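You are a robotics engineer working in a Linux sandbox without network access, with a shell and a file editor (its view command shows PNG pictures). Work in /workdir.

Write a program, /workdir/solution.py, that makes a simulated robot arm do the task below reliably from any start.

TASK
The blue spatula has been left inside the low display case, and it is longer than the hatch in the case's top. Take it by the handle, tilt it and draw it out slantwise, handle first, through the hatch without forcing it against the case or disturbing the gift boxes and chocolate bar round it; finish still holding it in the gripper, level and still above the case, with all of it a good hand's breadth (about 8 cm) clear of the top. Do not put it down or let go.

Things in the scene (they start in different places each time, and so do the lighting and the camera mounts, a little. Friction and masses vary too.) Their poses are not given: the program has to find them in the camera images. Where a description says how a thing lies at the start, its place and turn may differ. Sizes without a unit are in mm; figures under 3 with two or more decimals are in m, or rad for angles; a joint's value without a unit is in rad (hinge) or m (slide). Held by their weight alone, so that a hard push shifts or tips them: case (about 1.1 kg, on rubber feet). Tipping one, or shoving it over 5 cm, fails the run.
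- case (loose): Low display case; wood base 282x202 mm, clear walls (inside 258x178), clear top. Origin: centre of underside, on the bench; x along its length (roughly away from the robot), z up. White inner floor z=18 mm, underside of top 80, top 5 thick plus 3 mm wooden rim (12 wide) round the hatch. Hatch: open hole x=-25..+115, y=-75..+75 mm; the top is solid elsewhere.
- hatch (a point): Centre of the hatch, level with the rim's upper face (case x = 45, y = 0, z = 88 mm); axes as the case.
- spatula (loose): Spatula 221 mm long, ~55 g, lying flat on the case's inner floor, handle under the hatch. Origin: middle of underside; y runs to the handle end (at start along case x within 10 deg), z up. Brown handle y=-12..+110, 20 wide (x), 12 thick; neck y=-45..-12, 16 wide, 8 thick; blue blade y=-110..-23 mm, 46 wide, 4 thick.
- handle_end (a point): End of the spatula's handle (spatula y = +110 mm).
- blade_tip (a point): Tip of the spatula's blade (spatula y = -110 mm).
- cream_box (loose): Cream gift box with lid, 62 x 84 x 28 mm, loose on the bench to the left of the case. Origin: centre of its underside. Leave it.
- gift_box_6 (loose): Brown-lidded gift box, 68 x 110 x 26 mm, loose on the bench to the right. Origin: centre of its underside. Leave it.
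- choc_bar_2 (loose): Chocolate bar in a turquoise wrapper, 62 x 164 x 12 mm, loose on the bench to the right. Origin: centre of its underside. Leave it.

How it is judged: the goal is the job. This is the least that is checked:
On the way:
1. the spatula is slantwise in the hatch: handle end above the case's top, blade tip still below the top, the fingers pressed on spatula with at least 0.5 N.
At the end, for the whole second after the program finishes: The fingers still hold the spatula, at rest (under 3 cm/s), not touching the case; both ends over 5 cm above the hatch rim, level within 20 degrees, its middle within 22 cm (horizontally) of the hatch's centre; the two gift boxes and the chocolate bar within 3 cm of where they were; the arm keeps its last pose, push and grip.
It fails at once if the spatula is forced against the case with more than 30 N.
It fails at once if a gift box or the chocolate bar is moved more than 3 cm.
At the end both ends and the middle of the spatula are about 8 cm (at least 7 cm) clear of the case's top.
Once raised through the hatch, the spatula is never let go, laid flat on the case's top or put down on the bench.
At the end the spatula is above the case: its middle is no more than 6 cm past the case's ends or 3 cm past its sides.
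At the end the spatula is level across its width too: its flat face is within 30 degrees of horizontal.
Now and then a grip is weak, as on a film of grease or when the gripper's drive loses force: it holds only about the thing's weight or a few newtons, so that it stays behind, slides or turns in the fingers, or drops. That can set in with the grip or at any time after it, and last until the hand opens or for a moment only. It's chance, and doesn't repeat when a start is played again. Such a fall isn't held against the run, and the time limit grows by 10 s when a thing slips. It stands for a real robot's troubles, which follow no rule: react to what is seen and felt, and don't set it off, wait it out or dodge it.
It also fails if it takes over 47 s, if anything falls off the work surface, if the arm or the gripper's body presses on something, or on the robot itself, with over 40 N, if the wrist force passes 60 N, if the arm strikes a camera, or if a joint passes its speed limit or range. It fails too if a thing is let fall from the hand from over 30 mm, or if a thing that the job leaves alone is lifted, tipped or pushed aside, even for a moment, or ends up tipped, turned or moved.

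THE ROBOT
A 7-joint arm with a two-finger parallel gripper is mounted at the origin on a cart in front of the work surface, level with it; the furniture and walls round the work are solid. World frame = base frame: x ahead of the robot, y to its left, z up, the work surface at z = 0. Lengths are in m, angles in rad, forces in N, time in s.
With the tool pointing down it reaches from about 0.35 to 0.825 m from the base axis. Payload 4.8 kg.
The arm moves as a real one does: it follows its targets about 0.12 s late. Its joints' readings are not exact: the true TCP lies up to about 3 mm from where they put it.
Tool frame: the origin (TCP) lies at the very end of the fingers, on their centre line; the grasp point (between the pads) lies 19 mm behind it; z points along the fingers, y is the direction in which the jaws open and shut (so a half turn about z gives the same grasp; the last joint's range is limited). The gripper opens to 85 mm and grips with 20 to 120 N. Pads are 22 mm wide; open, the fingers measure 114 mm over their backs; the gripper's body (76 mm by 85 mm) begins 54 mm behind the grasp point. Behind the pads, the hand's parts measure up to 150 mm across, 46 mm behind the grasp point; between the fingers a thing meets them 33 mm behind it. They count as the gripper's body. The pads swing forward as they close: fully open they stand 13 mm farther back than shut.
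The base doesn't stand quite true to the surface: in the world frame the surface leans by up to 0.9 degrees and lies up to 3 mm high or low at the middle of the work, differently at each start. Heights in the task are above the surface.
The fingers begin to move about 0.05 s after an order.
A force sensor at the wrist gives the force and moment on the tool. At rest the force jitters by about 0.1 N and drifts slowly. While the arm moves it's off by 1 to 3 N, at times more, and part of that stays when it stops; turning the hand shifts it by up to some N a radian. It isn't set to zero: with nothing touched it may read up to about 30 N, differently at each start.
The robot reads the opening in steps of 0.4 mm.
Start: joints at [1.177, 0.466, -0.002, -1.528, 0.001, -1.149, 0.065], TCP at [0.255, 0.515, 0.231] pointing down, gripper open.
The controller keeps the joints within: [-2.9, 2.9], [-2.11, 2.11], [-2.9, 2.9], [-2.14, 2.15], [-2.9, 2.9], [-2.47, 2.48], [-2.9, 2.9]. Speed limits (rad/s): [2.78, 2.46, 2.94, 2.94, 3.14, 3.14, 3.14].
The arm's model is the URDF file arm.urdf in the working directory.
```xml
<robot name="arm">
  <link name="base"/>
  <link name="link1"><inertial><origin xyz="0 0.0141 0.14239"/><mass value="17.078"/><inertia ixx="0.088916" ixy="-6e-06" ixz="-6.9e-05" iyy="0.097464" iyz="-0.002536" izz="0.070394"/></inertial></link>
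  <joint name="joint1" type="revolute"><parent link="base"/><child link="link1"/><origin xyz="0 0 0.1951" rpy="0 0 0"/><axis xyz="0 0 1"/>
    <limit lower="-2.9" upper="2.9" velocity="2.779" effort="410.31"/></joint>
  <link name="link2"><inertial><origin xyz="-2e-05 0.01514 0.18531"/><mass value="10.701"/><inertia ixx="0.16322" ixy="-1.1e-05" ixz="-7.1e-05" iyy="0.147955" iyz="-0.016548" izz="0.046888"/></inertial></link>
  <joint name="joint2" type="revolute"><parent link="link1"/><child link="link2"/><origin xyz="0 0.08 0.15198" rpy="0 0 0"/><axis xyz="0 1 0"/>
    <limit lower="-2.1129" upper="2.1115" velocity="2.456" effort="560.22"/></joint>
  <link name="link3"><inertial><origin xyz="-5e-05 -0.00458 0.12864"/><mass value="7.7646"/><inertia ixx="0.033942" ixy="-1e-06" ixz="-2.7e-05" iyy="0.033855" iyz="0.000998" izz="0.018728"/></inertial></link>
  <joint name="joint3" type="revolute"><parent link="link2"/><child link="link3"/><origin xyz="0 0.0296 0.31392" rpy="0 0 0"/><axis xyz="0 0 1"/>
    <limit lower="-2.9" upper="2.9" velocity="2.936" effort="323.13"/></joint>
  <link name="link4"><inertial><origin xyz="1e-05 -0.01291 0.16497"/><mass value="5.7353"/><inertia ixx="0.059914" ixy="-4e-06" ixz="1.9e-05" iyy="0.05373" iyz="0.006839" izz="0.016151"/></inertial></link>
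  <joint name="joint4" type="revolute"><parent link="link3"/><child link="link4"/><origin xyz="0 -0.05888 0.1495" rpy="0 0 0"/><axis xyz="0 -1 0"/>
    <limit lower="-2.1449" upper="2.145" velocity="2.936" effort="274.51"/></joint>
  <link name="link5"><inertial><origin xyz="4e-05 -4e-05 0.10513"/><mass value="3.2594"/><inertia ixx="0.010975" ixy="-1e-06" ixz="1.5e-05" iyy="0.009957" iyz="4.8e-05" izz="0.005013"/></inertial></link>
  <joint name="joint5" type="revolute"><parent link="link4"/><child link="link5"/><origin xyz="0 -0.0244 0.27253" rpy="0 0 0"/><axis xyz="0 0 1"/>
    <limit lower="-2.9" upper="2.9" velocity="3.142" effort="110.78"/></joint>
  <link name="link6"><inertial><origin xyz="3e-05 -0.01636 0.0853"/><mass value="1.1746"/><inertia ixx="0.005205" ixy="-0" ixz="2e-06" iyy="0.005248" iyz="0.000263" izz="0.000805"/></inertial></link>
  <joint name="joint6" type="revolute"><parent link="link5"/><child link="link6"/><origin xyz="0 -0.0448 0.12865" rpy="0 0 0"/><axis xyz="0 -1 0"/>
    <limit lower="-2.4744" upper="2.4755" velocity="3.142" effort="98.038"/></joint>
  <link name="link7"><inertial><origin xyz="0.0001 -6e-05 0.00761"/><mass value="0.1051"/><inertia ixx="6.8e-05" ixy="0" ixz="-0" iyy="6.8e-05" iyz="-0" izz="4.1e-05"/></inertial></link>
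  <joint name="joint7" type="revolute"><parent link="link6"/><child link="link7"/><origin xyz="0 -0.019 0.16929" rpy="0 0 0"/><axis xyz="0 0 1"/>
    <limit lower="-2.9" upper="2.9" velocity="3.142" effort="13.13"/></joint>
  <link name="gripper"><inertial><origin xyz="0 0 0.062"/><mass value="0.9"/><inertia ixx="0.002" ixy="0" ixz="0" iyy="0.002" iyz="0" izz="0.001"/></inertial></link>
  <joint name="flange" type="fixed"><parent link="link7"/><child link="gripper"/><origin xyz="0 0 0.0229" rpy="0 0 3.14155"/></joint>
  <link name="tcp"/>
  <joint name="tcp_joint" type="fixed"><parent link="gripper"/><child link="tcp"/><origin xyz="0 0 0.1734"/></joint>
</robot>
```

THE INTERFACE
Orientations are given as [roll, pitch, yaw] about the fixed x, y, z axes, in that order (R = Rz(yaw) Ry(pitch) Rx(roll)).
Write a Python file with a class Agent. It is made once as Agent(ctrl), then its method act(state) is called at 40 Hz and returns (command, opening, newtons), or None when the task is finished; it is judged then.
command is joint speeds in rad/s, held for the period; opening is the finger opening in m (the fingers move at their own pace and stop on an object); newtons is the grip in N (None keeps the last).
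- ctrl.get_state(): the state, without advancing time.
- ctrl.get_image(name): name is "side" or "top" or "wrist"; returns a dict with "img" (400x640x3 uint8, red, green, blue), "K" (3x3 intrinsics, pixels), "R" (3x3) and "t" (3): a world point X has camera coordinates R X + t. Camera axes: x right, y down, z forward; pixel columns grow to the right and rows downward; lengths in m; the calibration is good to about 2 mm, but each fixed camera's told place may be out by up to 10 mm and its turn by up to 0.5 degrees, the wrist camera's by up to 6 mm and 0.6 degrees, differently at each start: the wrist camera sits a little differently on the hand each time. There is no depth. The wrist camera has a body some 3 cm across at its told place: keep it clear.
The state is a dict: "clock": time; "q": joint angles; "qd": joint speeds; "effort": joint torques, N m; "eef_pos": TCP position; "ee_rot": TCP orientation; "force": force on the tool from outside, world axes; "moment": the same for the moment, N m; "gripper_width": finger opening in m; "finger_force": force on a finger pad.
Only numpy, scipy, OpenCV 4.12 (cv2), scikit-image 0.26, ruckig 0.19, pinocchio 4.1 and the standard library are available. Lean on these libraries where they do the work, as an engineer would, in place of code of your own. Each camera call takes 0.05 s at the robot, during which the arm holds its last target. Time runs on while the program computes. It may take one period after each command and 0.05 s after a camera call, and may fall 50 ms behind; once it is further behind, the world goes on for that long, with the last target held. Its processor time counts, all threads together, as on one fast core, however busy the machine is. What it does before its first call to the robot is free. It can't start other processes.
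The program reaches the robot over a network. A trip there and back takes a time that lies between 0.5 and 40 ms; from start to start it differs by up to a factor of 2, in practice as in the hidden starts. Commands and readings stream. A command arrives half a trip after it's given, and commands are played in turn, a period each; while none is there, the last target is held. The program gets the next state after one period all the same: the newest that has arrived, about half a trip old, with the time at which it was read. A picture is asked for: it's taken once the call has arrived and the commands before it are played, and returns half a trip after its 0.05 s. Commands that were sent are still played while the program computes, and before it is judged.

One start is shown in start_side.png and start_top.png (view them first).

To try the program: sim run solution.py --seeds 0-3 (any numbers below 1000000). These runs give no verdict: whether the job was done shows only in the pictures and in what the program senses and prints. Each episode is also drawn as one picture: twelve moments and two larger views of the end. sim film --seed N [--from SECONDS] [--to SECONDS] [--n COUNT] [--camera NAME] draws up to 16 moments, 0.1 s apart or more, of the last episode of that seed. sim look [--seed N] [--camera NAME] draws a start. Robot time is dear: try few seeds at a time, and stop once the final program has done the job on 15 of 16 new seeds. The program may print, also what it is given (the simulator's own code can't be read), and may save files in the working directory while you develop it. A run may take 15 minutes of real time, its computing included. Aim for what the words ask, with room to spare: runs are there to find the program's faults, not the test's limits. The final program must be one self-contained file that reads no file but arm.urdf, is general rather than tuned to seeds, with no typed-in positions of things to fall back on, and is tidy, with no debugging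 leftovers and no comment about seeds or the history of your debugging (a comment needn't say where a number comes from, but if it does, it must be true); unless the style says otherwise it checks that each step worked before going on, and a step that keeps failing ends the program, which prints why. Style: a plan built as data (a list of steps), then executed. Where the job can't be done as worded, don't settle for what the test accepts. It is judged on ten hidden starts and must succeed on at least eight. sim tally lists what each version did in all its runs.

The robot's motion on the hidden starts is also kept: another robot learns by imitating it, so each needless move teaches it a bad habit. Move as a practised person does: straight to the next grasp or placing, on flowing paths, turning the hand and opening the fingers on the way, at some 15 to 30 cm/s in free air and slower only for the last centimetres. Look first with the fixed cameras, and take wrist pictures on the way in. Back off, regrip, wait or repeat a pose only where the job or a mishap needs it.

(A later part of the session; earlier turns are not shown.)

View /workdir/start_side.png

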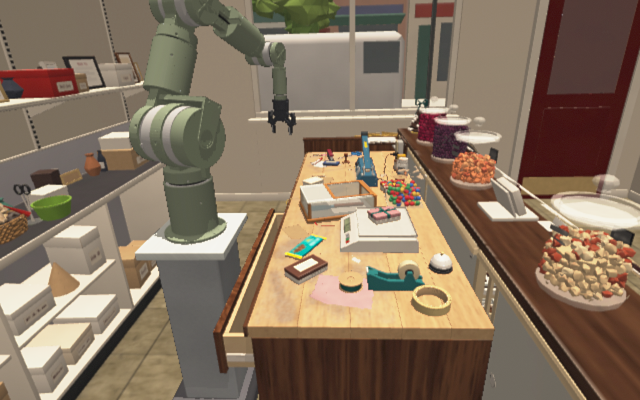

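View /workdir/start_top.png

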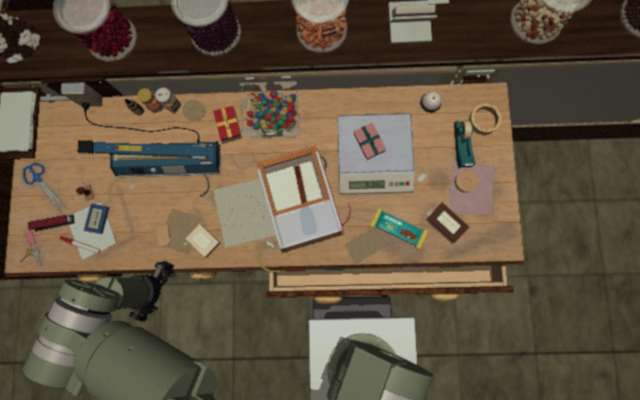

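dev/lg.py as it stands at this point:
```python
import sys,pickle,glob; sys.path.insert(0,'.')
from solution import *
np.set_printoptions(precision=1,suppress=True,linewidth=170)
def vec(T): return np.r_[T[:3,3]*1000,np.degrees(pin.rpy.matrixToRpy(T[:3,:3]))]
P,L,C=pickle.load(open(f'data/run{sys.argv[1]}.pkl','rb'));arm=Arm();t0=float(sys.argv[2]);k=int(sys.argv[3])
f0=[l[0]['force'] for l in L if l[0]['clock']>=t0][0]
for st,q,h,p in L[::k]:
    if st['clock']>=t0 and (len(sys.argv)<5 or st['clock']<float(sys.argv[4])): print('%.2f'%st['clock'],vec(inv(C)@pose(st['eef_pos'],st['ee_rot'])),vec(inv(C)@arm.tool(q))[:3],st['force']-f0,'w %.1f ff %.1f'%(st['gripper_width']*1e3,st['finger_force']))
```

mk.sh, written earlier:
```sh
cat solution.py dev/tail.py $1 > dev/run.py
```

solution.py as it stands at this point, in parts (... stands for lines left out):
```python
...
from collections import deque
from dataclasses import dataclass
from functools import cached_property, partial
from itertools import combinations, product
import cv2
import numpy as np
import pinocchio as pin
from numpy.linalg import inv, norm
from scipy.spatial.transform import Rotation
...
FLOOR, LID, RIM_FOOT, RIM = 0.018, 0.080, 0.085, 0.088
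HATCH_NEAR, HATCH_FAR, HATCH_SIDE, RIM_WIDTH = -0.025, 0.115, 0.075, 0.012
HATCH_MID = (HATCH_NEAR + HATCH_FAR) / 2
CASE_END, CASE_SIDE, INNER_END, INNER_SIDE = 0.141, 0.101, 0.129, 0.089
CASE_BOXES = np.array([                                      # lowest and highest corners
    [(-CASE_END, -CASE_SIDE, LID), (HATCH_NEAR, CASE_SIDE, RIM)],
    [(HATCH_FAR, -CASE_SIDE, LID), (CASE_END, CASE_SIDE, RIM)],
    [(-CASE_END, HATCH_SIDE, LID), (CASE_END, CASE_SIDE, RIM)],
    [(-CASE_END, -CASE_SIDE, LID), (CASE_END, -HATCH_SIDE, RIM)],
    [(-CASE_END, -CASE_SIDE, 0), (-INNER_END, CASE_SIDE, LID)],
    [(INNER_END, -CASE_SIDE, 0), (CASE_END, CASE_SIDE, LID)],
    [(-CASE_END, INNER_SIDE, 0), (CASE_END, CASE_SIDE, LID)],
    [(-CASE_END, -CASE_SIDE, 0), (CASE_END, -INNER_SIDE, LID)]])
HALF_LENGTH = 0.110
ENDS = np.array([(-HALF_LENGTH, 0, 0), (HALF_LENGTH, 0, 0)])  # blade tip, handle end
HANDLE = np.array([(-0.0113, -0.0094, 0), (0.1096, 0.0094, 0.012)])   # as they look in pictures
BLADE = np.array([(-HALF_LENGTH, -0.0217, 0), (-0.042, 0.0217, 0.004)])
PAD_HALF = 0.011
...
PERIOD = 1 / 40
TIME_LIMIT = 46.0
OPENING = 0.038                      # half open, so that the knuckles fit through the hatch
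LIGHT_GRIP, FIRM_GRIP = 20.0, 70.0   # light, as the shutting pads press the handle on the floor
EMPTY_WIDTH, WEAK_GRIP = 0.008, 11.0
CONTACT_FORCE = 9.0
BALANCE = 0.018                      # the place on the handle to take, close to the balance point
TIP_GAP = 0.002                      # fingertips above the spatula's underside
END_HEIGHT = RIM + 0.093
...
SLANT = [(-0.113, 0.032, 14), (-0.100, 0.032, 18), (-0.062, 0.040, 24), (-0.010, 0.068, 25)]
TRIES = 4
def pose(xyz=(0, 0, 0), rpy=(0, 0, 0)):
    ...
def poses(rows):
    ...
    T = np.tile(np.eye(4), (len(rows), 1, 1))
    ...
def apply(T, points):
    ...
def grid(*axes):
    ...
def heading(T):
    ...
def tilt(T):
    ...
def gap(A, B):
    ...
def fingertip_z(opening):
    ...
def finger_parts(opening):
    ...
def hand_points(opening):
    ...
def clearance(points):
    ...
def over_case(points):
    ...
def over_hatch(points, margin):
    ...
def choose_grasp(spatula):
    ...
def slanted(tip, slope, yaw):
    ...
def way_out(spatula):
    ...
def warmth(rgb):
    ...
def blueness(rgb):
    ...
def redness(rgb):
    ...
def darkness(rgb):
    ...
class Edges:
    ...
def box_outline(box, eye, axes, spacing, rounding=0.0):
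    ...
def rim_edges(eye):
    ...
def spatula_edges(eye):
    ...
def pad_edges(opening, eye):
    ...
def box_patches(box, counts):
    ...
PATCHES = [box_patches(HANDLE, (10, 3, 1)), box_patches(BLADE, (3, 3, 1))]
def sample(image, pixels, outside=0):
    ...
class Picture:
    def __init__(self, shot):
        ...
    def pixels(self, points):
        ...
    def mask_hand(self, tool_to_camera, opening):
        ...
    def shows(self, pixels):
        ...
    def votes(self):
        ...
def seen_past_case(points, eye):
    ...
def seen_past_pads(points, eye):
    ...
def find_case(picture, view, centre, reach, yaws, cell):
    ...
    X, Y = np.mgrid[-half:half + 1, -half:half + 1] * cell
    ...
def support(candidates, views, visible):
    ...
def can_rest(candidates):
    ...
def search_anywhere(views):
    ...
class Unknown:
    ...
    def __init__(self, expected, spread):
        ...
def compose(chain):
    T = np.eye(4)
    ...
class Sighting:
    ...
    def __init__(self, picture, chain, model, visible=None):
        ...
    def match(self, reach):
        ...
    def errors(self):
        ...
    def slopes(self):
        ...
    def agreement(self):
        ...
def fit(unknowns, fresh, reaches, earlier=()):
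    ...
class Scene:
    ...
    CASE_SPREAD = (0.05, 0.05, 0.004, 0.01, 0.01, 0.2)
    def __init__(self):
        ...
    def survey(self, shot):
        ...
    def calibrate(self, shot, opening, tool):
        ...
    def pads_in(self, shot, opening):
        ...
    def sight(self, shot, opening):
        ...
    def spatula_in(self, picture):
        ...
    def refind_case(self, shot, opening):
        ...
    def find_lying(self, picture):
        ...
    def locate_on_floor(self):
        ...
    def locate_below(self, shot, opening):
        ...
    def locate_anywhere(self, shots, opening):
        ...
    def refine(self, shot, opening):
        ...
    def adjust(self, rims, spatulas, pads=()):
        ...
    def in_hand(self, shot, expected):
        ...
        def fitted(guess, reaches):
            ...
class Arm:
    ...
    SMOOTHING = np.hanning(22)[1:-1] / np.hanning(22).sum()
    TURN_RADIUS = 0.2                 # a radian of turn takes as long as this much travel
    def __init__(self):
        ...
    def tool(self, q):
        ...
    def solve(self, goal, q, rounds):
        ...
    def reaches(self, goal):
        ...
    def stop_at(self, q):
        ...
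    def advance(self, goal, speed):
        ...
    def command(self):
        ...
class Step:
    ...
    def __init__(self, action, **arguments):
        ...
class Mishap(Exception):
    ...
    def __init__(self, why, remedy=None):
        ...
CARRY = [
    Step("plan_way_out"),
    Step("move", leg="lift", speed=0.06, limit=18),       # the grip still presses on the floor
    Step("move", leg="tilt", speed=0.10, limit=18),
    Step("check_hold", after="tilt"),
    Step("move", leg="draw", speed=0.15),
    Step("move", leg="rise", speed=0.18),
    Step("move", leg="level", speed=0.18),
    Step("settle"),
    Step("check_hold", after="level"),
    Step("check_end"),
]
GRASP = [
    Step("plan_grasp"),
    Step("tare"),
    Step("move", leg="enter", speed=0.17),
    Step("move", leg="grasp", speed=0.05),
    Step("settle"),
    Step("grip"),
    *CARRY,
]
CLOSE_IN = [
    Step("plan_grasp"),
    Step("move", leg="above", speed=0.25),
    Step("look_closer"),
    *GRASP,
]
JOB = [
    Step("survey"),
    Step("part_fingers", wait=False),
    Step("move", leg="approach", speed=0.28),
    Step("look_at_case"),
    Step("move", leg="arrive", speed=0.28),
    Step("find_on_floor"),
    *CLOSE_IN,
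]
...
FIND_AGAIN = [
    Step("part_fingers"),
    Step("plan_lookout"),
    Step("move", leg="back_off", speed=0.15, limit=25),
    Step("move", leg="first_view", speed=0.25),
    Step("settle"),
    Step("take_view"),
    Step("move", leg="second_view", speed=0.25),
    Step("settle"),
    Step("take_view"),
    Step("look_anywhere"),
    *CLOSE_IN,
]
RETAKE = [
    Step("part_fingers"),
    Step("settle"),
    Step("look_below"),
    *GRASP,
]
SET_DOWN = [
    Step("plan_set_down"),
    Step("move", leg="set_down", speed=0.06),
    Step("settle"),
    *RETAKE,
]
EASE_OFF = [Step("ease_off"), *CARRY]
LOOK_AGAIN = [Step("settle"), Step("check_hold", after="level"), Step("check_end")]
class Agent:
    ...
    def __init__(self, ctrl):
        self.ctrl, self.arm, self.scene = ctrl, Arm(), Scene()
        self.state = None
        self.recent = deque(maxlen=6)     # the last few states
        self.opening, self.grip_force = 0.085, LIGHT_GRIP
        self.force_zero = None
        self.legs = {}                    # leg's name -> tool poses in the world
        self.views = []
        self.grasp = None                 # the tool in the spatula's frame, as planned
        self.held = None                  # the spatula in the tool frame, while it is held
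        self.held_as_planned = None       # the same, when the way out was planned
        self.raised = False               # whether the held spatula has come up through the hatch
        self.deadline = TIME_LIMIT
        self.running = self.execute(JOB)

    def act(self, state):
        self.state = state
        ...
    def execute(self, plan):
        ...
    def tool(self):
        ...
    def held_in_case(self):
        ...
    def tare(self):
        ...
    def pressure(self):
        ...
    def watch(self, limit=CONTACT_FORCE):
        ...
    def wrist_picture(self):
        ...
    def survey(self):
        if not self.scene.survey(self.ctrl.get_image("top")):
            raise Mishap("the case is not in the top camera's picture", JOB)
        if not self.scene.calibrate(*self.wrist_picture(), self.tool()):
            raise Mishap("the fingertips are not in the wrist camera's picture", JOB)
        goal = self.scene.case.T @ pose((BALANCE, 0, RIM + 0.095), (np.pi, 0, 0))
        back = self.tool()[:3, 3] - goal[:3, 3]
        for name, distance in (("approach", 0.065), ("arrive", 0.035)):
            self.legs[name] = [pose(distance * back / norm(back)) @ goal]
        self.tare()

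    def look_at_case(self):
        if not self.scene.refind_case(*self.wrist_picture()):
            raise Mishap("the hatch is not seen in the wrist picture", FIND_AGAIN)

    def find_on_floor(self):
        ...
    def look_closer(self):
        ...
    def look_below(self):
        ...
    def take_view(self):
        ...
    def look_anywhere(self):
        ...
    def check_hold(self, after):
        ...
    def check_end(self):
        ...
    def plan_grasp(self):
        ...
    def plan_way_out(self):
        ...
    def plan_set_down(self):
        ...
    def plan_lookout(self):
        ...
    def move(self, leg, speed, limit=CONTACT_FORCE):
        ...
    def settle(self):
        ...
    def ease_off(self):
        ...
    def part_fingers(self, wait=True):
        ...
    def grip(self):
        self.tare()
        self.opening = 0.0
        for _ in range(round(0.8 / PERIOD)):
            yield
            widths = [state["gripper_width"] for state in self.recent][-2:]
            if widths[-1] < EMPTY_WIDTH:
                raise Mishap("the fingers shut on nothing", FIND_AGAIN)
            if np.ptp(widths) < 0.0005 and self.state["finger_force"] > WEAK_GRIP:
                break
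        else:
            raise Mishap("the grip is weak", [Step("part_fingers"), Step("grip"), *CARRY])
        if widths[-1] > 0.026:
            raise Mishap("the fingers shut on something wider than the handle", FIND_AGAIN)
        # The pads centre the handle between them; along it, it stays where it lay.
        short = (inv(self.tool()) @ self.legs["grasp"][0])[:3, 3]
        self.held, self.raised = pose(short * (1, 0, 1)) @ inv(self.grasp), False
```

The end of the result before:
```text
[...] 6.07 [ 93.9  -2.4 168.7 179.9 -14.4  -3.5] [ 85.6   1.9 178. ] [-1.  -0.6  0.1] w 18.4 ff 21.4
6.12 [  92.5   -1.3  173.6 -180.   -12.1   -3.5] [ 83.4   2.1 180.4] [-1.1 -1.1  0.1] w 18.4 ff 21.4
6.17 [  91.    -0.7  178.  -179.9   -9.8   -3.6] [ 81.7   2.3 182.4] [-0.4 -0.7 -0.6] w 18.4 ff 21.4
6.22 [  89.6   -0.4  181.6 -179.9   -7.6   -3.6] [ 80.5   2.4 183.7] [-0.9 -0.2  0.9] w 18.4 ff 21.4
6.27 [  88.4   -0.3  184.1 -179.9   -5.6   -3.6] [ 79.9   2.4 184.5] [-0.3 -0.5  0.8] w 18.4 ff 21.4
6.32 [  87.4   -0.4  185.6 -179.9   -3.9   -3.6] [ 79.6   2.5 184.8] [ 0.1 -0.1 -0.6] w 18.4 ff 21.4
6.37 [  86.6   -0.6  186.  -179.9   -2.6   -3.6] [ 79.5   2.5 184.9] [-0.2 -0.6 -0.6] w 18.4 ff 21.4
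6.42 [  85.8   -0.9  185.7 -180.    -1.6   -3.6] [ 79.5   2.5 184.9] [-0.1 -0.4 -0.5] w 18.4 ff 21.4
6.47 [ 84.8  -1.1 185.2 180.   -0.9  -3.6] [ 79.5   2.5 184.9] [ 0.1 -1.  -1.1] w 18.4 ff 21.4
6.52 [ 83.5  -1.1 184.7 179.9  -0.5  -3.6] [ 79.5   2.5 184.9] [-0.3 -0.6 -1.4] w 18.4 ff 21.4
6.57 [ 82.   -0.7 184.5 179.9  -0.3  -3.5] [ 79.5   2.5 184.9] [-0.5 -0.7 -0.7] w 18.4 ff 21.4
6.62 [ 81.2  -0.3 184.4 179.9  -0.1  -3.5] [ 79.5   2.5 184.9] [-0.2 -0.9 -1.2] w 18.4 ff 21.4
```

```bash
cd /workdir; cat > dev/cpu.py <<'E'

import pickle,time,os,resource,threading
class Agent:
    def __init__(s,c):
        print({k:v for k,v in os.environ.items() if 'THREAD' in k or 'MALLOC' in k})
        P,L,C=pickle.load(open('data/run859388129.pkl','rb'))
        for i in range(3):
            sc=Scene();o=[]
            for f in (lambda:sc.survey(P[0]),lambda:sc.calibrate(P[1],.0854,pose(P[1]['st']['eef_pos'],P[1]['st']['ee_rot'])),lambda:sc.refind_case(P[2],.0379),sc.locate_on_floor,lambda:choose_grasp(sc.spatula.T),lambda:sc.refine(P[3],.0379)):
                a=resource.getrusage(0);t=time.time();f();b=resource.getrusage(0);o.append('%d/u%d/s%d/f%d'%((time.time()-t)*1e3,(b.ru_utime-a.ru_utime)*1e3,(b.ru_stime-a.ru_stime)*1e3,b.ru_minflt-a.ru_minflt))
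            print(o)
    def act(s,st): return None
E
cat solution.py dev/cpu.py > dev/run2.py; sim run dev/run2.py --seeds 0
```

```text
seed 0: ran (1.3 s)
  peaks (forces smoothed over 0.04 s; joint_speed as a share of its limit): {'wrist_N': 0.03, 'joint_speed': 0.0}
  printed:
    {'MALLOC_ARENA_MAX': '2', 'OPENBLAS_NUM_THREADS': '1', 'OPENCV_FOR_THREADS_NUM': '1', 'OMP_NUM_THREADS': '1'}
    ['147/u70/s6/f865', '44/u14/s2/f37', '45/u28/s1/f300', '110/u30/s25/f3974', '32/u17/s9/f2386', '28/u22/s0/f157']
    ['91/u70/s0/f363', '9/u8/s0/f0', '28/u27/s0/f0', '37/u32/s0/f1965', '16/u10/s4/f517', '34/u27/s0/f0']
    ['75/u60/s4/f364', '6/u6/s0/f0', '26/u23/s0/f0', '27/u22/s3/f1965', '16/u14/s0/f517', '28/u23/s0/f0']
1 run
```

```bash
cd /workdir; python3 - <<'E'
s=open('solution.py').read()
def rep(a,b):
    global s
    assert s.count(a)==1,(s.count(a),a)
    s=s.replace(a,b)
rep('''        self.running = self.execute(JOB)
''','''        self.running = self.execute(JOB)
        for _ in range(2):                # claim working memory now, rather than while moving
            np.ones(30_000_000, np.uint8)
''')
rep('''        self.tare()
        self.opening = 0.0
''','''        self.tare()
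        self.opening = 0.0
        # Joint friction stops the arm a little above its target. Take the target up as well, or the
        # arm would press the handle on the floor.
        self.arm.stop_at(self.arm.solve(pose((0, 0, 0.0015)) @ self.tool(), self.state["q"], 3))
''')
open('solution.py','w').write(s)
E
cat > dev/drop.py <<'E'
class Agent(Agent):
    t0=None
    def fault(s,r):
        z=(inv(s.scene.case.T)@s.tool())[2,3]
        if s.t0 is None and s.held is not None and z>ZDROP: s.t0=s.state['clock'];print('inject at',s.t0)
        if s.t0 is not None and s.state['clock']<s.t0+DUR and r[1]==0: return r[0],WID,r[2]
        return r
E
i=8; for z in 0.03 0.085 0.125 0.18; do (cat dev/drop.py; echo "ZDROP=$z;DUR=.25;WID=.024") > dev/f.py; sh dev/mk.sh dev/f.py; sim run dev/run.py --seeds $i; i=$((i+1)); done
```

```text
seed 8: ran (18.78 s)
  peaks (forces smoothed over 0.04 s; joint_speed as a share of its limit): {'wrist_N': 44.58, 'joint_speed': 0.45}
  printed:
     1.68 locate_on_floor True M [-2.2, 0.6, -1.9, -0.0, 0.0, 0.2] C [520.6, 189.5, -2.0, -1.2, 0.0, 25.6] S [-3.2, -1.6, 18.0, 0.0, -0.0, -2.3] [1.0, 0.83, 1.0] 0.026
     2.01 refine True M [-1.6, -0.3, -1.6, -0.5, -0.1, 0.5] C [522.0, 193.2, -0.3, -0.4, -0.3, 26.0] S [-3.5, -2.3, 18.2, 0.0, -0.0, -2.4] [1.0, 0.93, 0.93, 1.0] 0.012
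    inject at 4.1
    4.4 s, move: the grip has gone weak
    4.6 s, move: the spatula slid out of the fingers
     4.97 locate_below True M [-1.6, -0.3, -1.6, -0.5, -0.1, 0.5] C [522.0, 193.2, -0.3, -0.4, -0.3, 26.0] S [7.5, -5.2, 18.0, -0.0, -0.0, -2.3] [1.0, 0.93, 0.93, 1.0] 0.020
     7.22 in_hand [-12.6, -0.0, -4.2, -0.0, -2.6, 0.2] ff 23 w 0.0180 0.028
    7.2 s, check_hold: the spatula slipped in the fingers
    8.5 s, settle: the spatula is down sooner than expected
     8.99 locate_below True M [-1.6, -0.3, -1.6, -0.5, -0.1, 0.5] C [522.0, 193.2, -0.3, -0.4, -0.3, 26.0] S [15.6, -5.0, 17.9, 0.0, 0.0, -2.1] [1.0, 0.93, 0.93, 1.0] 0.032
     11.32 in_hand [-22.0, -0.1, -3.9, -0.0, -2.5, 0.2] ff 21 w 0.0184 0.024
    11.3 s, check_hold: the spatula slipped in the fingers
    12.7 s, settle: the spatula is down sooner than expected
     13.01 locate_below True M [-1.6, -0.3, -1.6, -0.5, -0.1, 0.5] C [522.0, 193.2, -0.3, -0.4, -0.3, 26.0] S [-7.1, -3.8, 17.9, 0.0, 0.0, -1.9] [1.0, 0.93, 0.93, 1.0] 0.024
     15.25 in_hand [0.4, -0.0, -0.0, 0.1, 0.1, 0.0] ff 21 w 0.0184 0.008
     17.37 in_hand [-1.0, -0.2, -0.3, 0.1, -1.1, 0.3] ff 26 w 0.0180 0.008
    17.4 s: done, the spatula is held level above the case
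    tag 984377964 max pressure 53.2 grasp [18.0, 0.0, 2.0, 180.0, -0.0, 0.0]
seed 8 drawn, picture: /workdir/pics/film_28_8.png
1 run
seed 9: ran (14.04 s, 1.04 s of it while the program computed)
  peaks (forces smoothed over 0.04 s; joint_speed as a share of its limit): {'wrist_N': 10.0, 'joint_speed': 0.44}
  printed:
     1.51 locate_on_floor True M [2.1, -0.5, -2.7, -0.0, 0.1, -0.1] C [504.2, 224.4, -3.7, -1.1, -0.1, 25.2] S [-5.0, 11.4, 18.1, 0.0, -0.0, 7.6] [1.0, 0.8, 1.0] 0.020
     1.83 refine True M [2.6, -1.1, -2.5, -0.2, -0.1, 0.1] C [504.6, 227.4, -1.4, -0.4, -0.1, 25.5] S [-5.4, 10.3, 18.1, 0.0, -0.0, 7.6] [1.0, 1.0, 0.93, 1.0] 0.012
     4.22 in_hand [-1.5, -0.1, 0.1, -0.1, 0.5, -0.2] ff 21 w 0.0184 0.008
    inject at 4.775
    5.2 s, move: the spatula slid out of the fingers
     7.71 locate_anywhere True M [2.0, -0.4, -2.8, 0.0, 0.1, -0.1] C [503.0, 228.5, -1.0, -0.0, 0.1, 25.1] S [32.3, 15.2, 56.0, -0.1, -19.8, 6.5] [0.98, 0.97, 0.94, 0.96] 3.839
     9.36 refine True M [0.7, -0.1, -3.1, 0.2, 0.6, -0.1] C [501.4, 230.0, -1.4, 0.3, 0.2, 25.1] S [32.5, 15.1, 56.7, -0.0, -19.9, 6.5] [0.96, 0.96, 0.96, 1.0] 0.024
     12.64 in_hand [0.6, -0.1, -0.2, 0.0, -1.9, -0.3] ff 22 w 0.0176 0.008
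    12.6 s: done, the spatula is held level above the case
    tag 60818694 max pressure 10.4 grasp [18.0, 0.0, 5.7, 180.0, 19.9, 0.0]
seed 9 drawn, picture: /workdir/pics/film_29_9.png
1 run
seed 10: ran (15.57 s, 0.79 s of it while the program computed)
  peaks (forces smoothed over 0.04 s; joint_speed as a share of its limit): {'wrist_N': 8.87, 'joint_speed': 0.45}
  printed:
     1.56 locate_on_floor True M [-3.7, 1.5, 2.5, -0.0, -0.1, -0.2] C [510.5, 226.0, -0.4, -0.8, 0.5, 7.0] S [-8.9, 3.8, 18.1, -0.0, -0.1, 3.4] [1.0, 0.89, 1.0] 0.028
     1.88 refine True M [-3.7, 0.6, 2.8, -0.4, -0.1, -0.2] C [511.2, 228.8, 1.8, 0.1, 0.4, 7.0] S [-8.8, 3.0, 18.1, -0.0, -0.0, 3.2] [1.0, 0.85, 1.0, 1.0] 0.012
     4.30 in_hand [-1.2, -0.1, 0.0, -0.0, -0.2, 0.1] ff 21 w 0.0184 0.008
    inject at 5.3917
    5.9 s, settle: the spatula slid out of the fingers
     8.17 locate_anywhere True M [-3.8, 1.4, 2.4, -0.1, -0.1, -0.2] C [511.2, 229.0, 2.5, 0.2, 0.2, 6.9] S [-19.6, 4.4, 17.5, 0.0, 1.4, 7.7] [1.0, 1.0, 1.0, 1.0] 1.331
     9.58 refine True M [-3.8, 1.6, 2.2, 0.0, -0.1, -0.2] C [510.8, 228.9, 2.3, 0.2, 0.2, 6.9] S [-19.7, 4.3, 18.0, 0.1, 1.7, 7.9] [1.0, 1.0, 1.0, 1.0] 0.020
     12.05 in_hand [0.3, -0.1, 0.0, -0.0, -0.7, 0.0] ff 21 w 0.0184 0.012
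     14.17 in_hand [0.3, 0.0, -0.1, 0.0, -0.9, -0.1] ff 21 w 0.0184 0.008
    14.2 s: done, the spatula is held level above the case
    tag 109804879 max pressure 9.8 grasp [24.0, 0.0, 2.0, 180.0, -0.0, 0.0]
seed 10 drawn, picture: /workdir/pics/film_30_10.png
1 run
seed 11: ran (24.05 s, 3.37 s of it while the program computed)
  peaks (forces smoothed over 0.04 s; joint_speed as a share of its limit): {'wrist_N': 9.83, 'joint_speed': 0.37}
  printed:
     1.26 locate_on_floor False M [1.5, 3.1, 1.9, -0.1, 0.1, 0.1] C [476.4, 302.1, -5.6, -0.7, -0.1, -5.6] S [-9.0, 13.0, 18.0, 0.0, 0.0, -9.7] [1.0, 0.57, 0.39] 0.024
    1.3 s, find_on_floor: the spatula is not seen on the case's floor
     3.33 locate_anywhere False M [0.9, 3.3, 1.8, 0.0, 0.3, 0.0] C [475.6, 309.3, -3.6, -0.2, -0.4, -4.8] S [239.6, 123.4, 34.7, -2.5, -29.9, -33.1] [1.0, 1.0, 0.36, 0.31] 4.093
    3.3 s, look_anywhere: the spatula is not seen in or beside the case
     6.06 locate_anywhere False M [0.8, 3.3, 1.8, 0.0, 0.3, 0.0] C [475.7, 309.4, -3.5, -0.2, -0.4, -4.9] S [206.5, 131.9, 79.8, 1.3, 49.0, -40.1] [1.0, 1.0, 0.2, 0.3] 2.574
    6.1 s, look_anywhere: the spatula is not seen in or beside the case
     8.92 locate_anywhere True M [1.2, 3.4, 1.8, 0.1, 0.2, 0.1] C [475.6, 309.0, -3.6, -0.3, -0.5, -4.8] S [-11.3, 9.8, 17.8, 0.0, 1.1, -6.8] [1.0, 1.0, 0.96, 1.0] 1.048
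     10.23 refine True M [-1.0, 3.6, 1.6, 0.2, 1.0, -0.0] C [475.2, 312.0, -4.2, 0.0, -0.4, -5.1] S [-11.3, 10.1, 18.9, 0.2, 0.6, -6.8] [1.0, 0.89, 0.95, 1.0] 0.012
     12.70 in_hand [1.1, -0.2, -0.1, -0.0, 0.3, 0.1] ff 21 w 0.0184 0.004
    inject at 14.4
    14.9 s, settle: the spatula slid out of the fingers
     17.23 locate_anywhere True M [1.1, 3.4, 1.7, 0.1, 0.3, 0.1] C [475.4, 309.2, -3.4, -0.3, -0.4, -4.8] S [80.7, 12.2, 86.2, 0.1, -0.2, -3.2] [0.95, 0.96, 0.74, 0.72] 3.759
     19.02 refine True M [-0.3, 2.2, 1.7, -0.4, 0.8, 0.3] C [477.0, 311.4, -4.1, 0.0, -0.4, -4.7] S [81.2, 12.1, 87.8, -0.1, -0.9, -3.3] [0.72, 0.54, 0.76, 1.0] 0.024
     21.62 in_hand [-11.6, -0.1, -2.1, -0.0, -1.4, 0.3] ff 21 w 0.0184 0.024
    21.6 s, check_hold: the spatula slipped in the fingers
     22.63 in_hand [-0.0, -0.0, 0.1, -0.0, 0.2, 0.0] ff 71 w 0.0165 0.008
    22.6 s: done, the spatula is held level above the case
    tag 150914798 max pressure 11.0 grasp [18.0, 0.0, 2.0, 180.0, -0.0, 0.0]
seed 11 drawn, picture: /workdir/pics/film_31_11.png
1 run
```

```bash
cd /workdir; cat > dev/sh2.py <<'E'
import sys,pickle; sys.path.insert(0,'.')
from solution import *
o=[]
for a in sys.argv[1:]:
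    tag,ids=a.split(':');P,L,C=pickle.load(open(f'data/run{tag}.pkl','rb'));print([(i,round(p['st']['clock'],2)) for i,p in enumerate(P)])
    for i in ids.split(','):
        p=P[int(i)];pic=Picture(p);pic.mask_hand(p['mount']@p['told'],p['st']['gripper_width']);im=(255*(pic.rgb/255)**.7).astype(np.uint8)
        v=im//3;v[pic.votes[0]>0]=(255,0,0);v[pic.votes[1]>0]=(0,100,255);v[pic.hand>0]=(0,70,0)
        o.append(np.vstack([im,v]))
while len(o)%3:o.append(o[0]*0)
cv2.imwrite('pics/w.png',np.vstack([np.hstack(o[i:i+3]) for i in range(0,len(o),3)])[...,::-1])
E
python3 dev/sh2.py 150914798:2,4,12,13 984377964:4,6;  python3 dev/lg.py 984377964 7.1 2 9
```

View /workdir/pics/w.png

```text
[(0, 0.0), (1, 0.0), (2, 1.04), (3, 2.31), (4, 3.33), (5, 5.03), (6, 6.06), (7, 7.9), (8, 8.92), (9, 10.23), (10, 12.7), (11, 16.2), (12, 17.23), (13, 19.02), (14, 21.62), (15, 22.63)]
[(0, 0.0), (1, 0.0), (2, 1.47), (3, 2.01), (4, 4.97), (5, 7.22), (6, 8.99), (7, 11.32), (8, 13.01), (9, 15.25), (10, 17.37)]
7.14 [ 13.9  -4.9  46.7 180.   -5.2  -2.1] [12.4 -4.2 58.5] [ 0.2 -0.5  0.6] w 18.0 ff 22.9
7.19 [ 13.7  -4.7  50.6 180.   -6.6  -2.1] [12.7 -4.1 61.9] [-0.4 -0.9 -0. ] w 18.0 ff 22.9
7.34 [  12.7   -4.    62.5 -179.9  -10.7   -2.2] [12.7 -4.1 61.9] [-0.1 -1.2 -0.7] w 18.0 ff 22.9
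7.39 [  11.5   -3.7   65.7 -179.9  -11.3   -2.2] [12.7 -4.1 61.9] [-1.9 -1.8 -0.5] w 18.0 ff 22.9
7.44 [  12.    -3.6   68.  -179.8  -11.8   -2.2] [12.8 -4.1 61.7] [-1.6 -1.4  0.2] w 18.0 ff 22.9
7.49 [  13.5   -3.7   68.8 -179.9  -12.1   -2.2] [13.  -4.1 61.2] [ 0.1 -0.5  1.6] w 18.0 ff 22.9
7.54 [  13.7   -3.8   68.  -179.9  -12.1   -2.2] [13.3 -4.2 60.3] [ 0.4 -0.9  1.1] w 18.0 ff 22.9
7.59 [  12.7   -3.9   66.2 -179.9  -11.9   -2.2] [13.7 -4.2 59. ] [ 0.2 -1.1  1. ] w 18.0 ff 22.9
7.64 [  11.5   -4.    63.7 -179.9  -11.7   -2.2] [14.3 -4.2 57.3] [-1.1 -0.9 -0.2] w 18.0 ff 22.9
7.69 [  11.2   -4.    61.3 -180.   -11.4   -2.2] [15.  -4.3 55.2] [-0.1 -1.7  0.1] w 18.0 ff 22.9
7.74 [  10.6   -3.3   59.  -179.9  -10.9   -2.3] [15.7 -4.4 52.9] [ 0.3 -1.1  0.5] w 18.0 ff 22.9
7.79 [  11.1   -2.3   57.2 -179.8  -10.3   -2.4] [16.5 -4.5 50.5] [-0.4 -0.6  0.4] w 18.0 ff 22.9
7.84 [  12.7   -2.    55.8 -179.8   -9.7   -2.4] [17.2 -4.6 48.1] [-1.2 -0.3  0.5] w 18.0 ff 22.9
7.89 [  14.5   -2.5   54.2 -179.8   -9.    -2.4] [18.  -4.7 45.7] [-0.1 -0.9  0.1] w 18.0 ff 22.9
7.94 [  15.8   -3.2   52.2 -179.9   -8.3   -2.4] [18.8 -4.8 43.3] [-0.3 -1.8 -0.1] w 18.0 ff 22.9
7.99 [  16.6   -3.8   49.7 -179.9   -7.4   -2.4] [19.5 -5.  40.9] [ 0.2 -1.1  0.6] w 18.0 ff 22.9
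8.04 [  17.2   -4.1   46.9 -179.9   -6.6   -2.4] [20.3 -5.1 38.5] [-0.  -0.9 -0.2] w 18.0 ff 22.9
8.09 [  17.7   -4.1   44.  -180.    -5.7   -2.4] [21.1 -5.2 36.1] [-0.3 -0.4  0.1] w 18.0 ff 22.9
8.14 [  18.2   -4.1   41.3 -179.9   -4.8   -2.4] [21.8 -5.3 33.7] [-0.9 -1.   0.1] w 18.0 ff 22.9
8.19 [  18.9   -4.1   38.7 -179.9   -3.9   -2.5] [22.6 -5.4 31.3] [-1.2 -1.9  0.5] w 18.0 ff 22.9
8.24 [  19.6   -4.2   36.2 -180.    -3.    -2.5] [23.3 -5.5 29. ] [-0.5 -1.2  0.7] w 18.0 ff 22.9
8.29 [  20.4   -4.3   33.8 -180.    -2.2   -2.5] [24.  -5.6 26.9] [-0.1 -1.5  0.7] w 18.0 ff 22.9
8.34 [  21.2   -4.3   31.5 -180.    -1.3   -2.5] [24.5 -5.7 25.1] [ 0.5 -0.9  0.3] w 18.0 ff 22.9
8.39 [  22.1   -4.4   29.1 -180.    -0.5   -2.5] [24.9 -5.8 23.7] [-0.3 -1.2  0.1] w 18.0 ff 22.9
8.44 [  23.    -4.5   26.8 -180.     0.3   -2.5] [25.2 -5.9 22.8] [-0.2 -0.7  0.1] w 18.0 ff 22.9
8.49 [  23.8   -4.6   24.5 -180.     1.    -2.5] [25.4 -5.9 22.3] [ 0.  -0.3 -0.2] w 18.0 ff 22.9
8.54 [  24.3   -4.8   22.5 -180.     1.6   -2.5] [24.3 -4.8 22.5] [-7.7  0.  31.8] w 18.0 ff 26.4
8.59 [ 24.7  -5.1  21.3 180.    2.1  -2.5] [24.3 -4.8 22.5] [-13.    1.   49.3] w 18.0 ff 29.5
8.64 [ 25.9  -5.5  20.8 180.    2.2  -2.4] [24.3 -4.8 22.5] [-8.9 -3.8 53.2] w 18.0 ff 30.7
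8.69 [ 26.1  -5.4  20.3 180.    2.2  -2.4] [24.3 -4.8 22.5] [-1.3 -1.6 -0.3] w 21.8 ff 0.0
8.74 [ 27.1  -5.7  20.1 179.9   2.   -2.4] [24.3 -4.8 22.5] [-0.6 -0.3  0.7] w 29.1 ff 0.0
8.79 [ 27.2  -5.9  19.8 179.9   1.9  -2.4] [24.3 -4.8 22.5] [-0.2 -0.7  1.1] w 36.4 ff 0.0
8.84 [ 26.6  -6.2  19.6 179.9   1.9  -2.4] [24.3 -4.8 22.5] [ 0.1 -0.9  0.4] w 37.9 ff 0.0
8.89 [ 25.7  -6.3  19.7 179.9   1.9  -2.5] [24.3 -4.8 22.5] [ 0.2 -0.9  0.7] w 37.9 ff 0.0
8.94 [ 25.   -6.2  20.2 179.9   1.8  -2.5] [24.3 -4.8 22.5] [ 0.  -1.   0.9] w 37.9 ff 0.0
8.99 [ 24.8  -6.   21.  179.9   1.8  -2.5] [24.3 -4.8 22.5] [ 0.3 -1.1  1.1] w 37.9 ff 0.0
```

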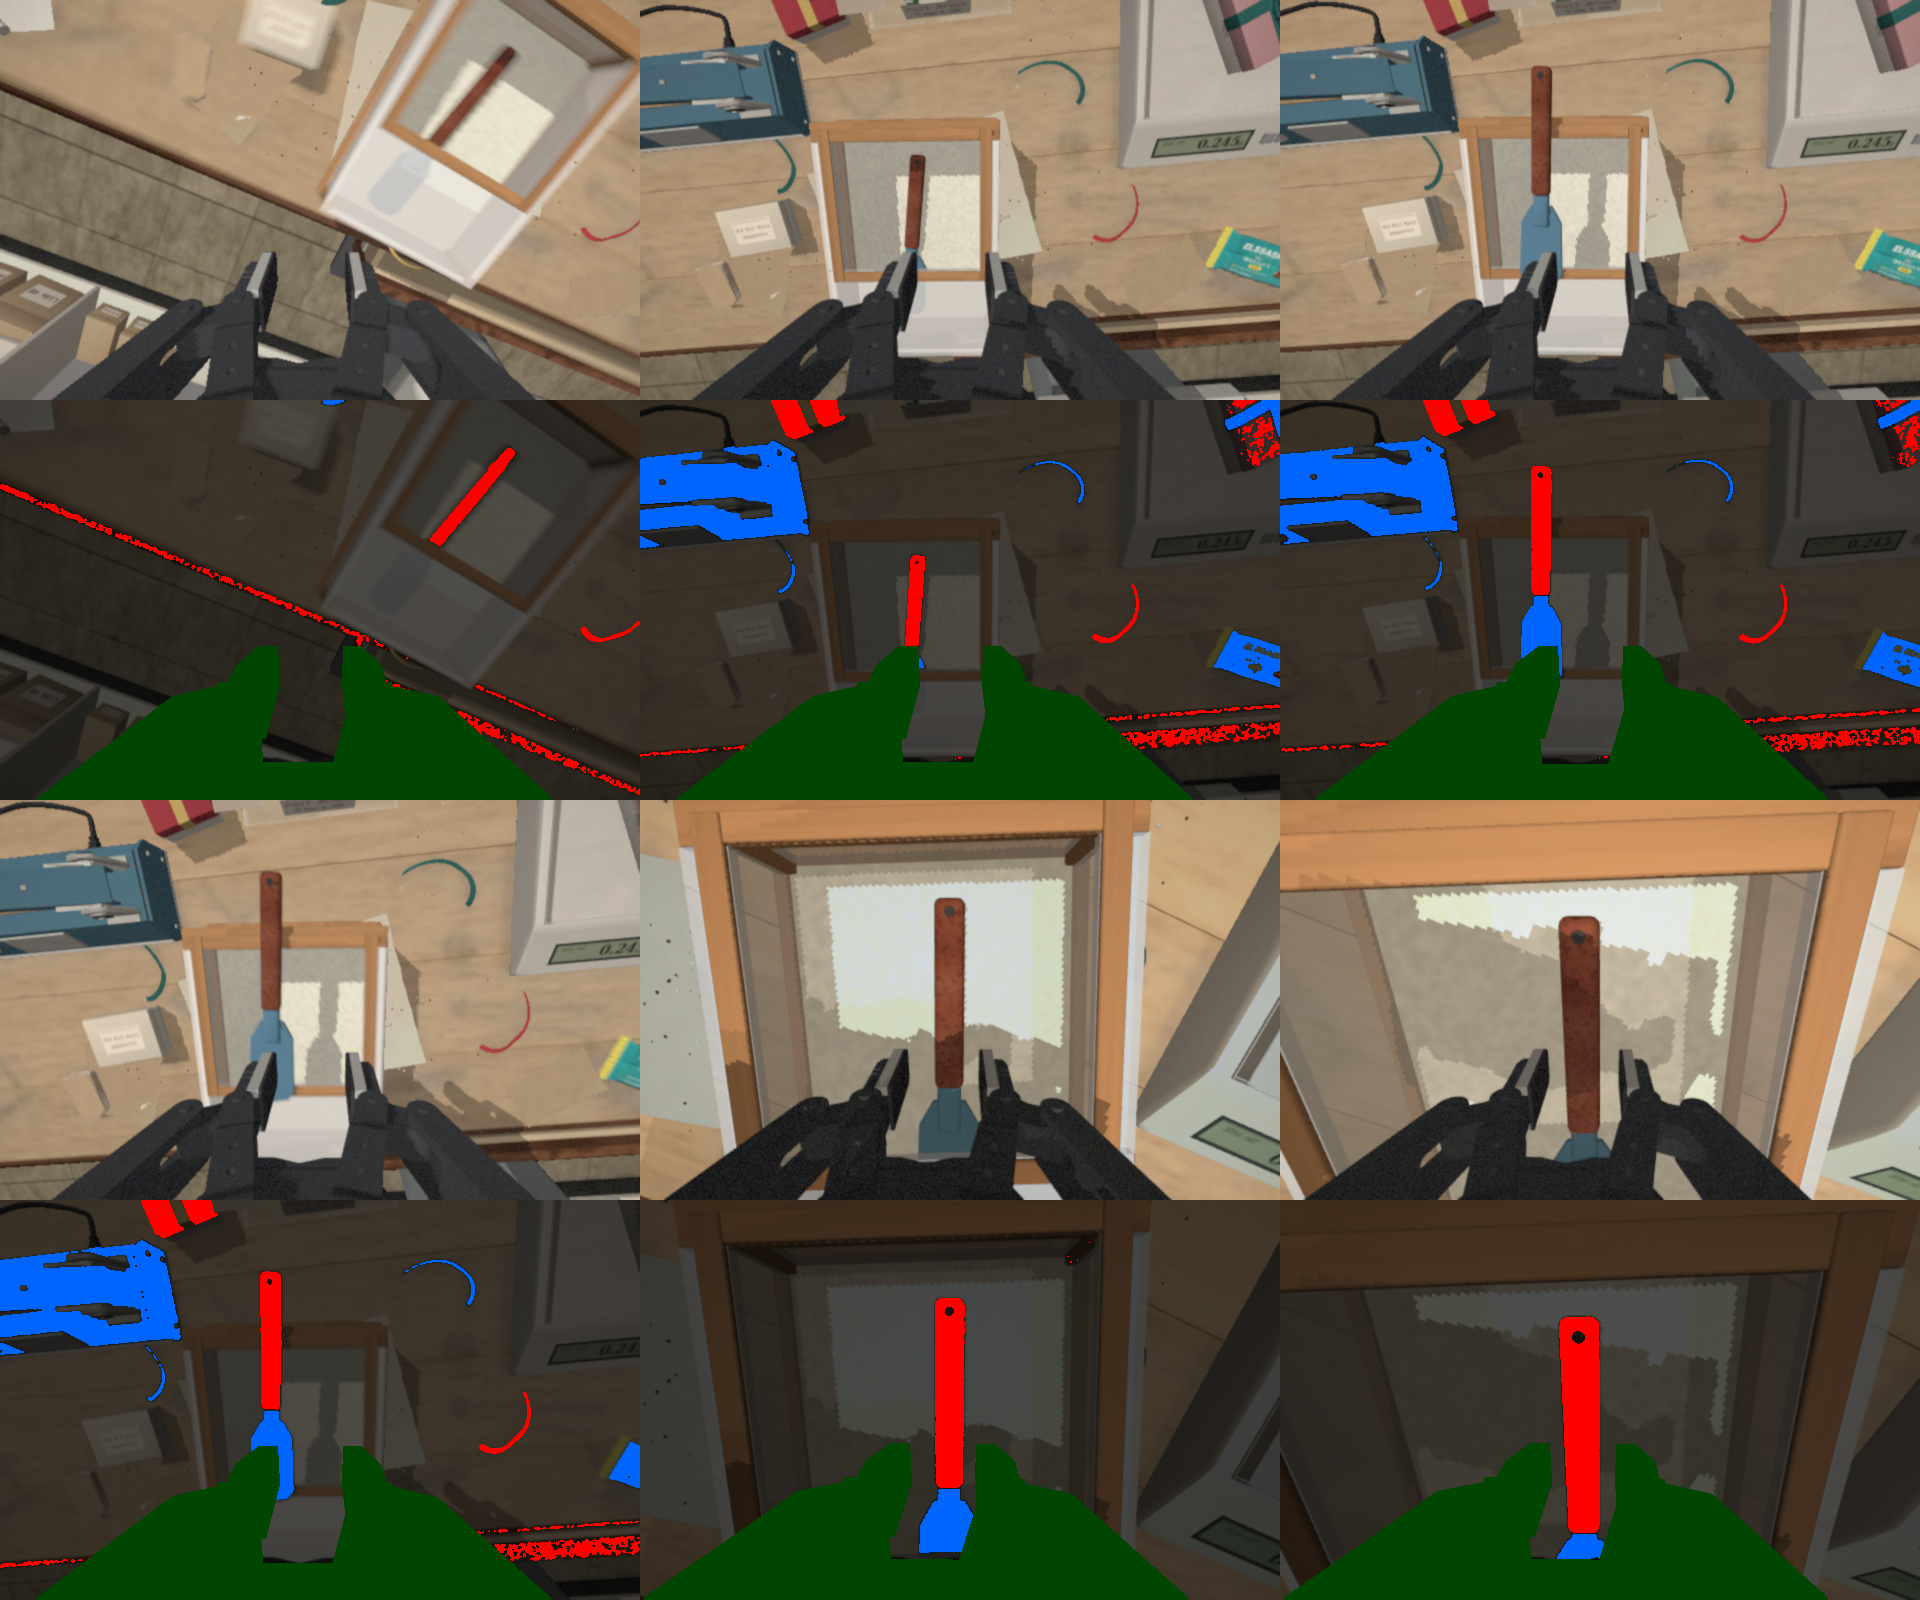

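```bash
cd /workdir; cat > dev/t8.py <<'E'
import sys,pickle; sys.path.insert(0,'.')
from solution import *
np.set_printoptions(precision=1,suppress=True,linewidth=170)
arm=Arm()
def twist(st):
    return pin.computeFrameJacobian(arm.model,arm.data,st['q'],arm.tcp,pin.LOCAL)@st['qd']
for f,stat,mov in (('hov0',(5,7),(3,4,6)),('hov1',(5,7),(3,4,6)),('hov2',(5,7),(3,4,6)),('run150914798',(3,4),(2,9,13)),('run109804879',(5,6),(2,3,7)),('run60818694',(5,6),(2,3,7))):
    P=pickle.load(open(f'data/{f}.pkl','rb'))[0];t,w=(1,0) if f[0]=='h' else (0,1)
    sc=Scene();sc.survey(P[t]);sc.calibrate(P[w],.0854,pose(P[w]['st']['eef_pos'],P[w]['st']['ee_rot']));W=P[stat[0]]['st']['gripper_width']
    sc.refind_case(P[stat[0]],W);rs=[sc.sight(P[i],W)[1] for i in stat];fit([sc.mount,sc.case],rs+[sc.pads_in(P[stat[0]],W)],(5,3,3),sc.sightings)
    for i in mov:
        v=twist(P[i]['st']);pic,_=sc.sight(P[i],W);res=[]
        for tau in np.arange(-.01,.04,.002):
            s=Sighting(pic,[sc.mount,sc.told_mount@pin.exp6(v*tau).homogeneous@inv(sc.told_mount)@pic.view,sc.case],rim_edges);s.match(8);res.append((np.mean(np.minimum(abs(s.errors()),3)),tau))
        print(f,i,'v',v[:3]*1e3,'w %.2f'%norm(v[3:]),'err %.2f tau %.3f'%min(res),'err0 %.2f'%res[5][0],'mean',P[i]['img'].mean().round())
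E
OMP_NUM_THREADS=1 python3 dev/t8.py
```

```text
hov0 3 v [  6.9 286.3  38.3] w 0.39 err 0.72 tau 0.002 err0 0.74 mean 100.0
hov0 4 v [ 39.8 192.6  25.9] w 0.26 err 0.72 tau 0.000 err0 0.72 mean 97.0
hov0 6 v [-20.2  -3.1 172.4] w 0.04 err 0.70 tau 0.004 err0 0.74 mean 98.0
hov1 3 v [122.6 276.1  28.1] w 0.67 err 0.87 tau 0.002 err0 0.89 mean 84.0
hov1 4 v [112.1 165.9  26.5] w 0.45 err 0.51 tau 0.000 err0 0.51 mean 87.0
hov1 6 v [-17.    6.7 172.9] w 0.03 err 0.67 tau 0.004 err0 0.69 mean 93.0
hov2 3 v [ 78.8 284.9  53.7] w 0.82 err 0.81 tau 0.004 err0 1.36 mean 89.0
hov2 4 v [129.3 151.8  25.6] w 0.53 err 0.57 tau 0.004 err0 0.72 mean 89.0
hov2 6 v [-17.    9.9 172.2] w 0.04 err 0.73 tau 0.008 err0 0.76 mean 92.0
run150914798 2 v [ 92.4 261.6  51.4] w 1.35 err 1.34 tau 0.020 err0 1.74 mean 102.0
run150914798 9 v [-83.7 -86.1 184.9] w 0.30 err 0.72 tau 0.010 err0 1.17 mean 98.0
run150914798 13 v [ 103.3 -122.8  131.6] w 0.12 err 0.80 tau 0.012 err0 1.43 mean 100.0
run109804879 2 v [ 47.8 277.   59.6] w 0.84 err 0.85 tau 0.000 err0 0.85 mean 92.0
run109804879 3 v [129.6 190.2  86.1] w 0.21 err 0.75 tau -0.002 err0 0.88 mean 87.0
run109804879 7 v [ -85.4 -113.1  200.3] w 0.35 err 0.44 tau 0.002 err0 0.48 mean 90.0
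run60818694 2 v [  5.4 279.3  58. ] w 0.61 err 1.01 tau 0.004 err0 1.24 mean 95.0
run60818694 3 v [ 64.8 224.9  87.4] w 0.06 err 0.73 tau 0.002 err0 0.91 mean 93.0
run60818694 7 v [   9.7 -145.4  211.3] w 0.30 err 0.71 tau 0.008 err0 0.98 mean 94.0
```

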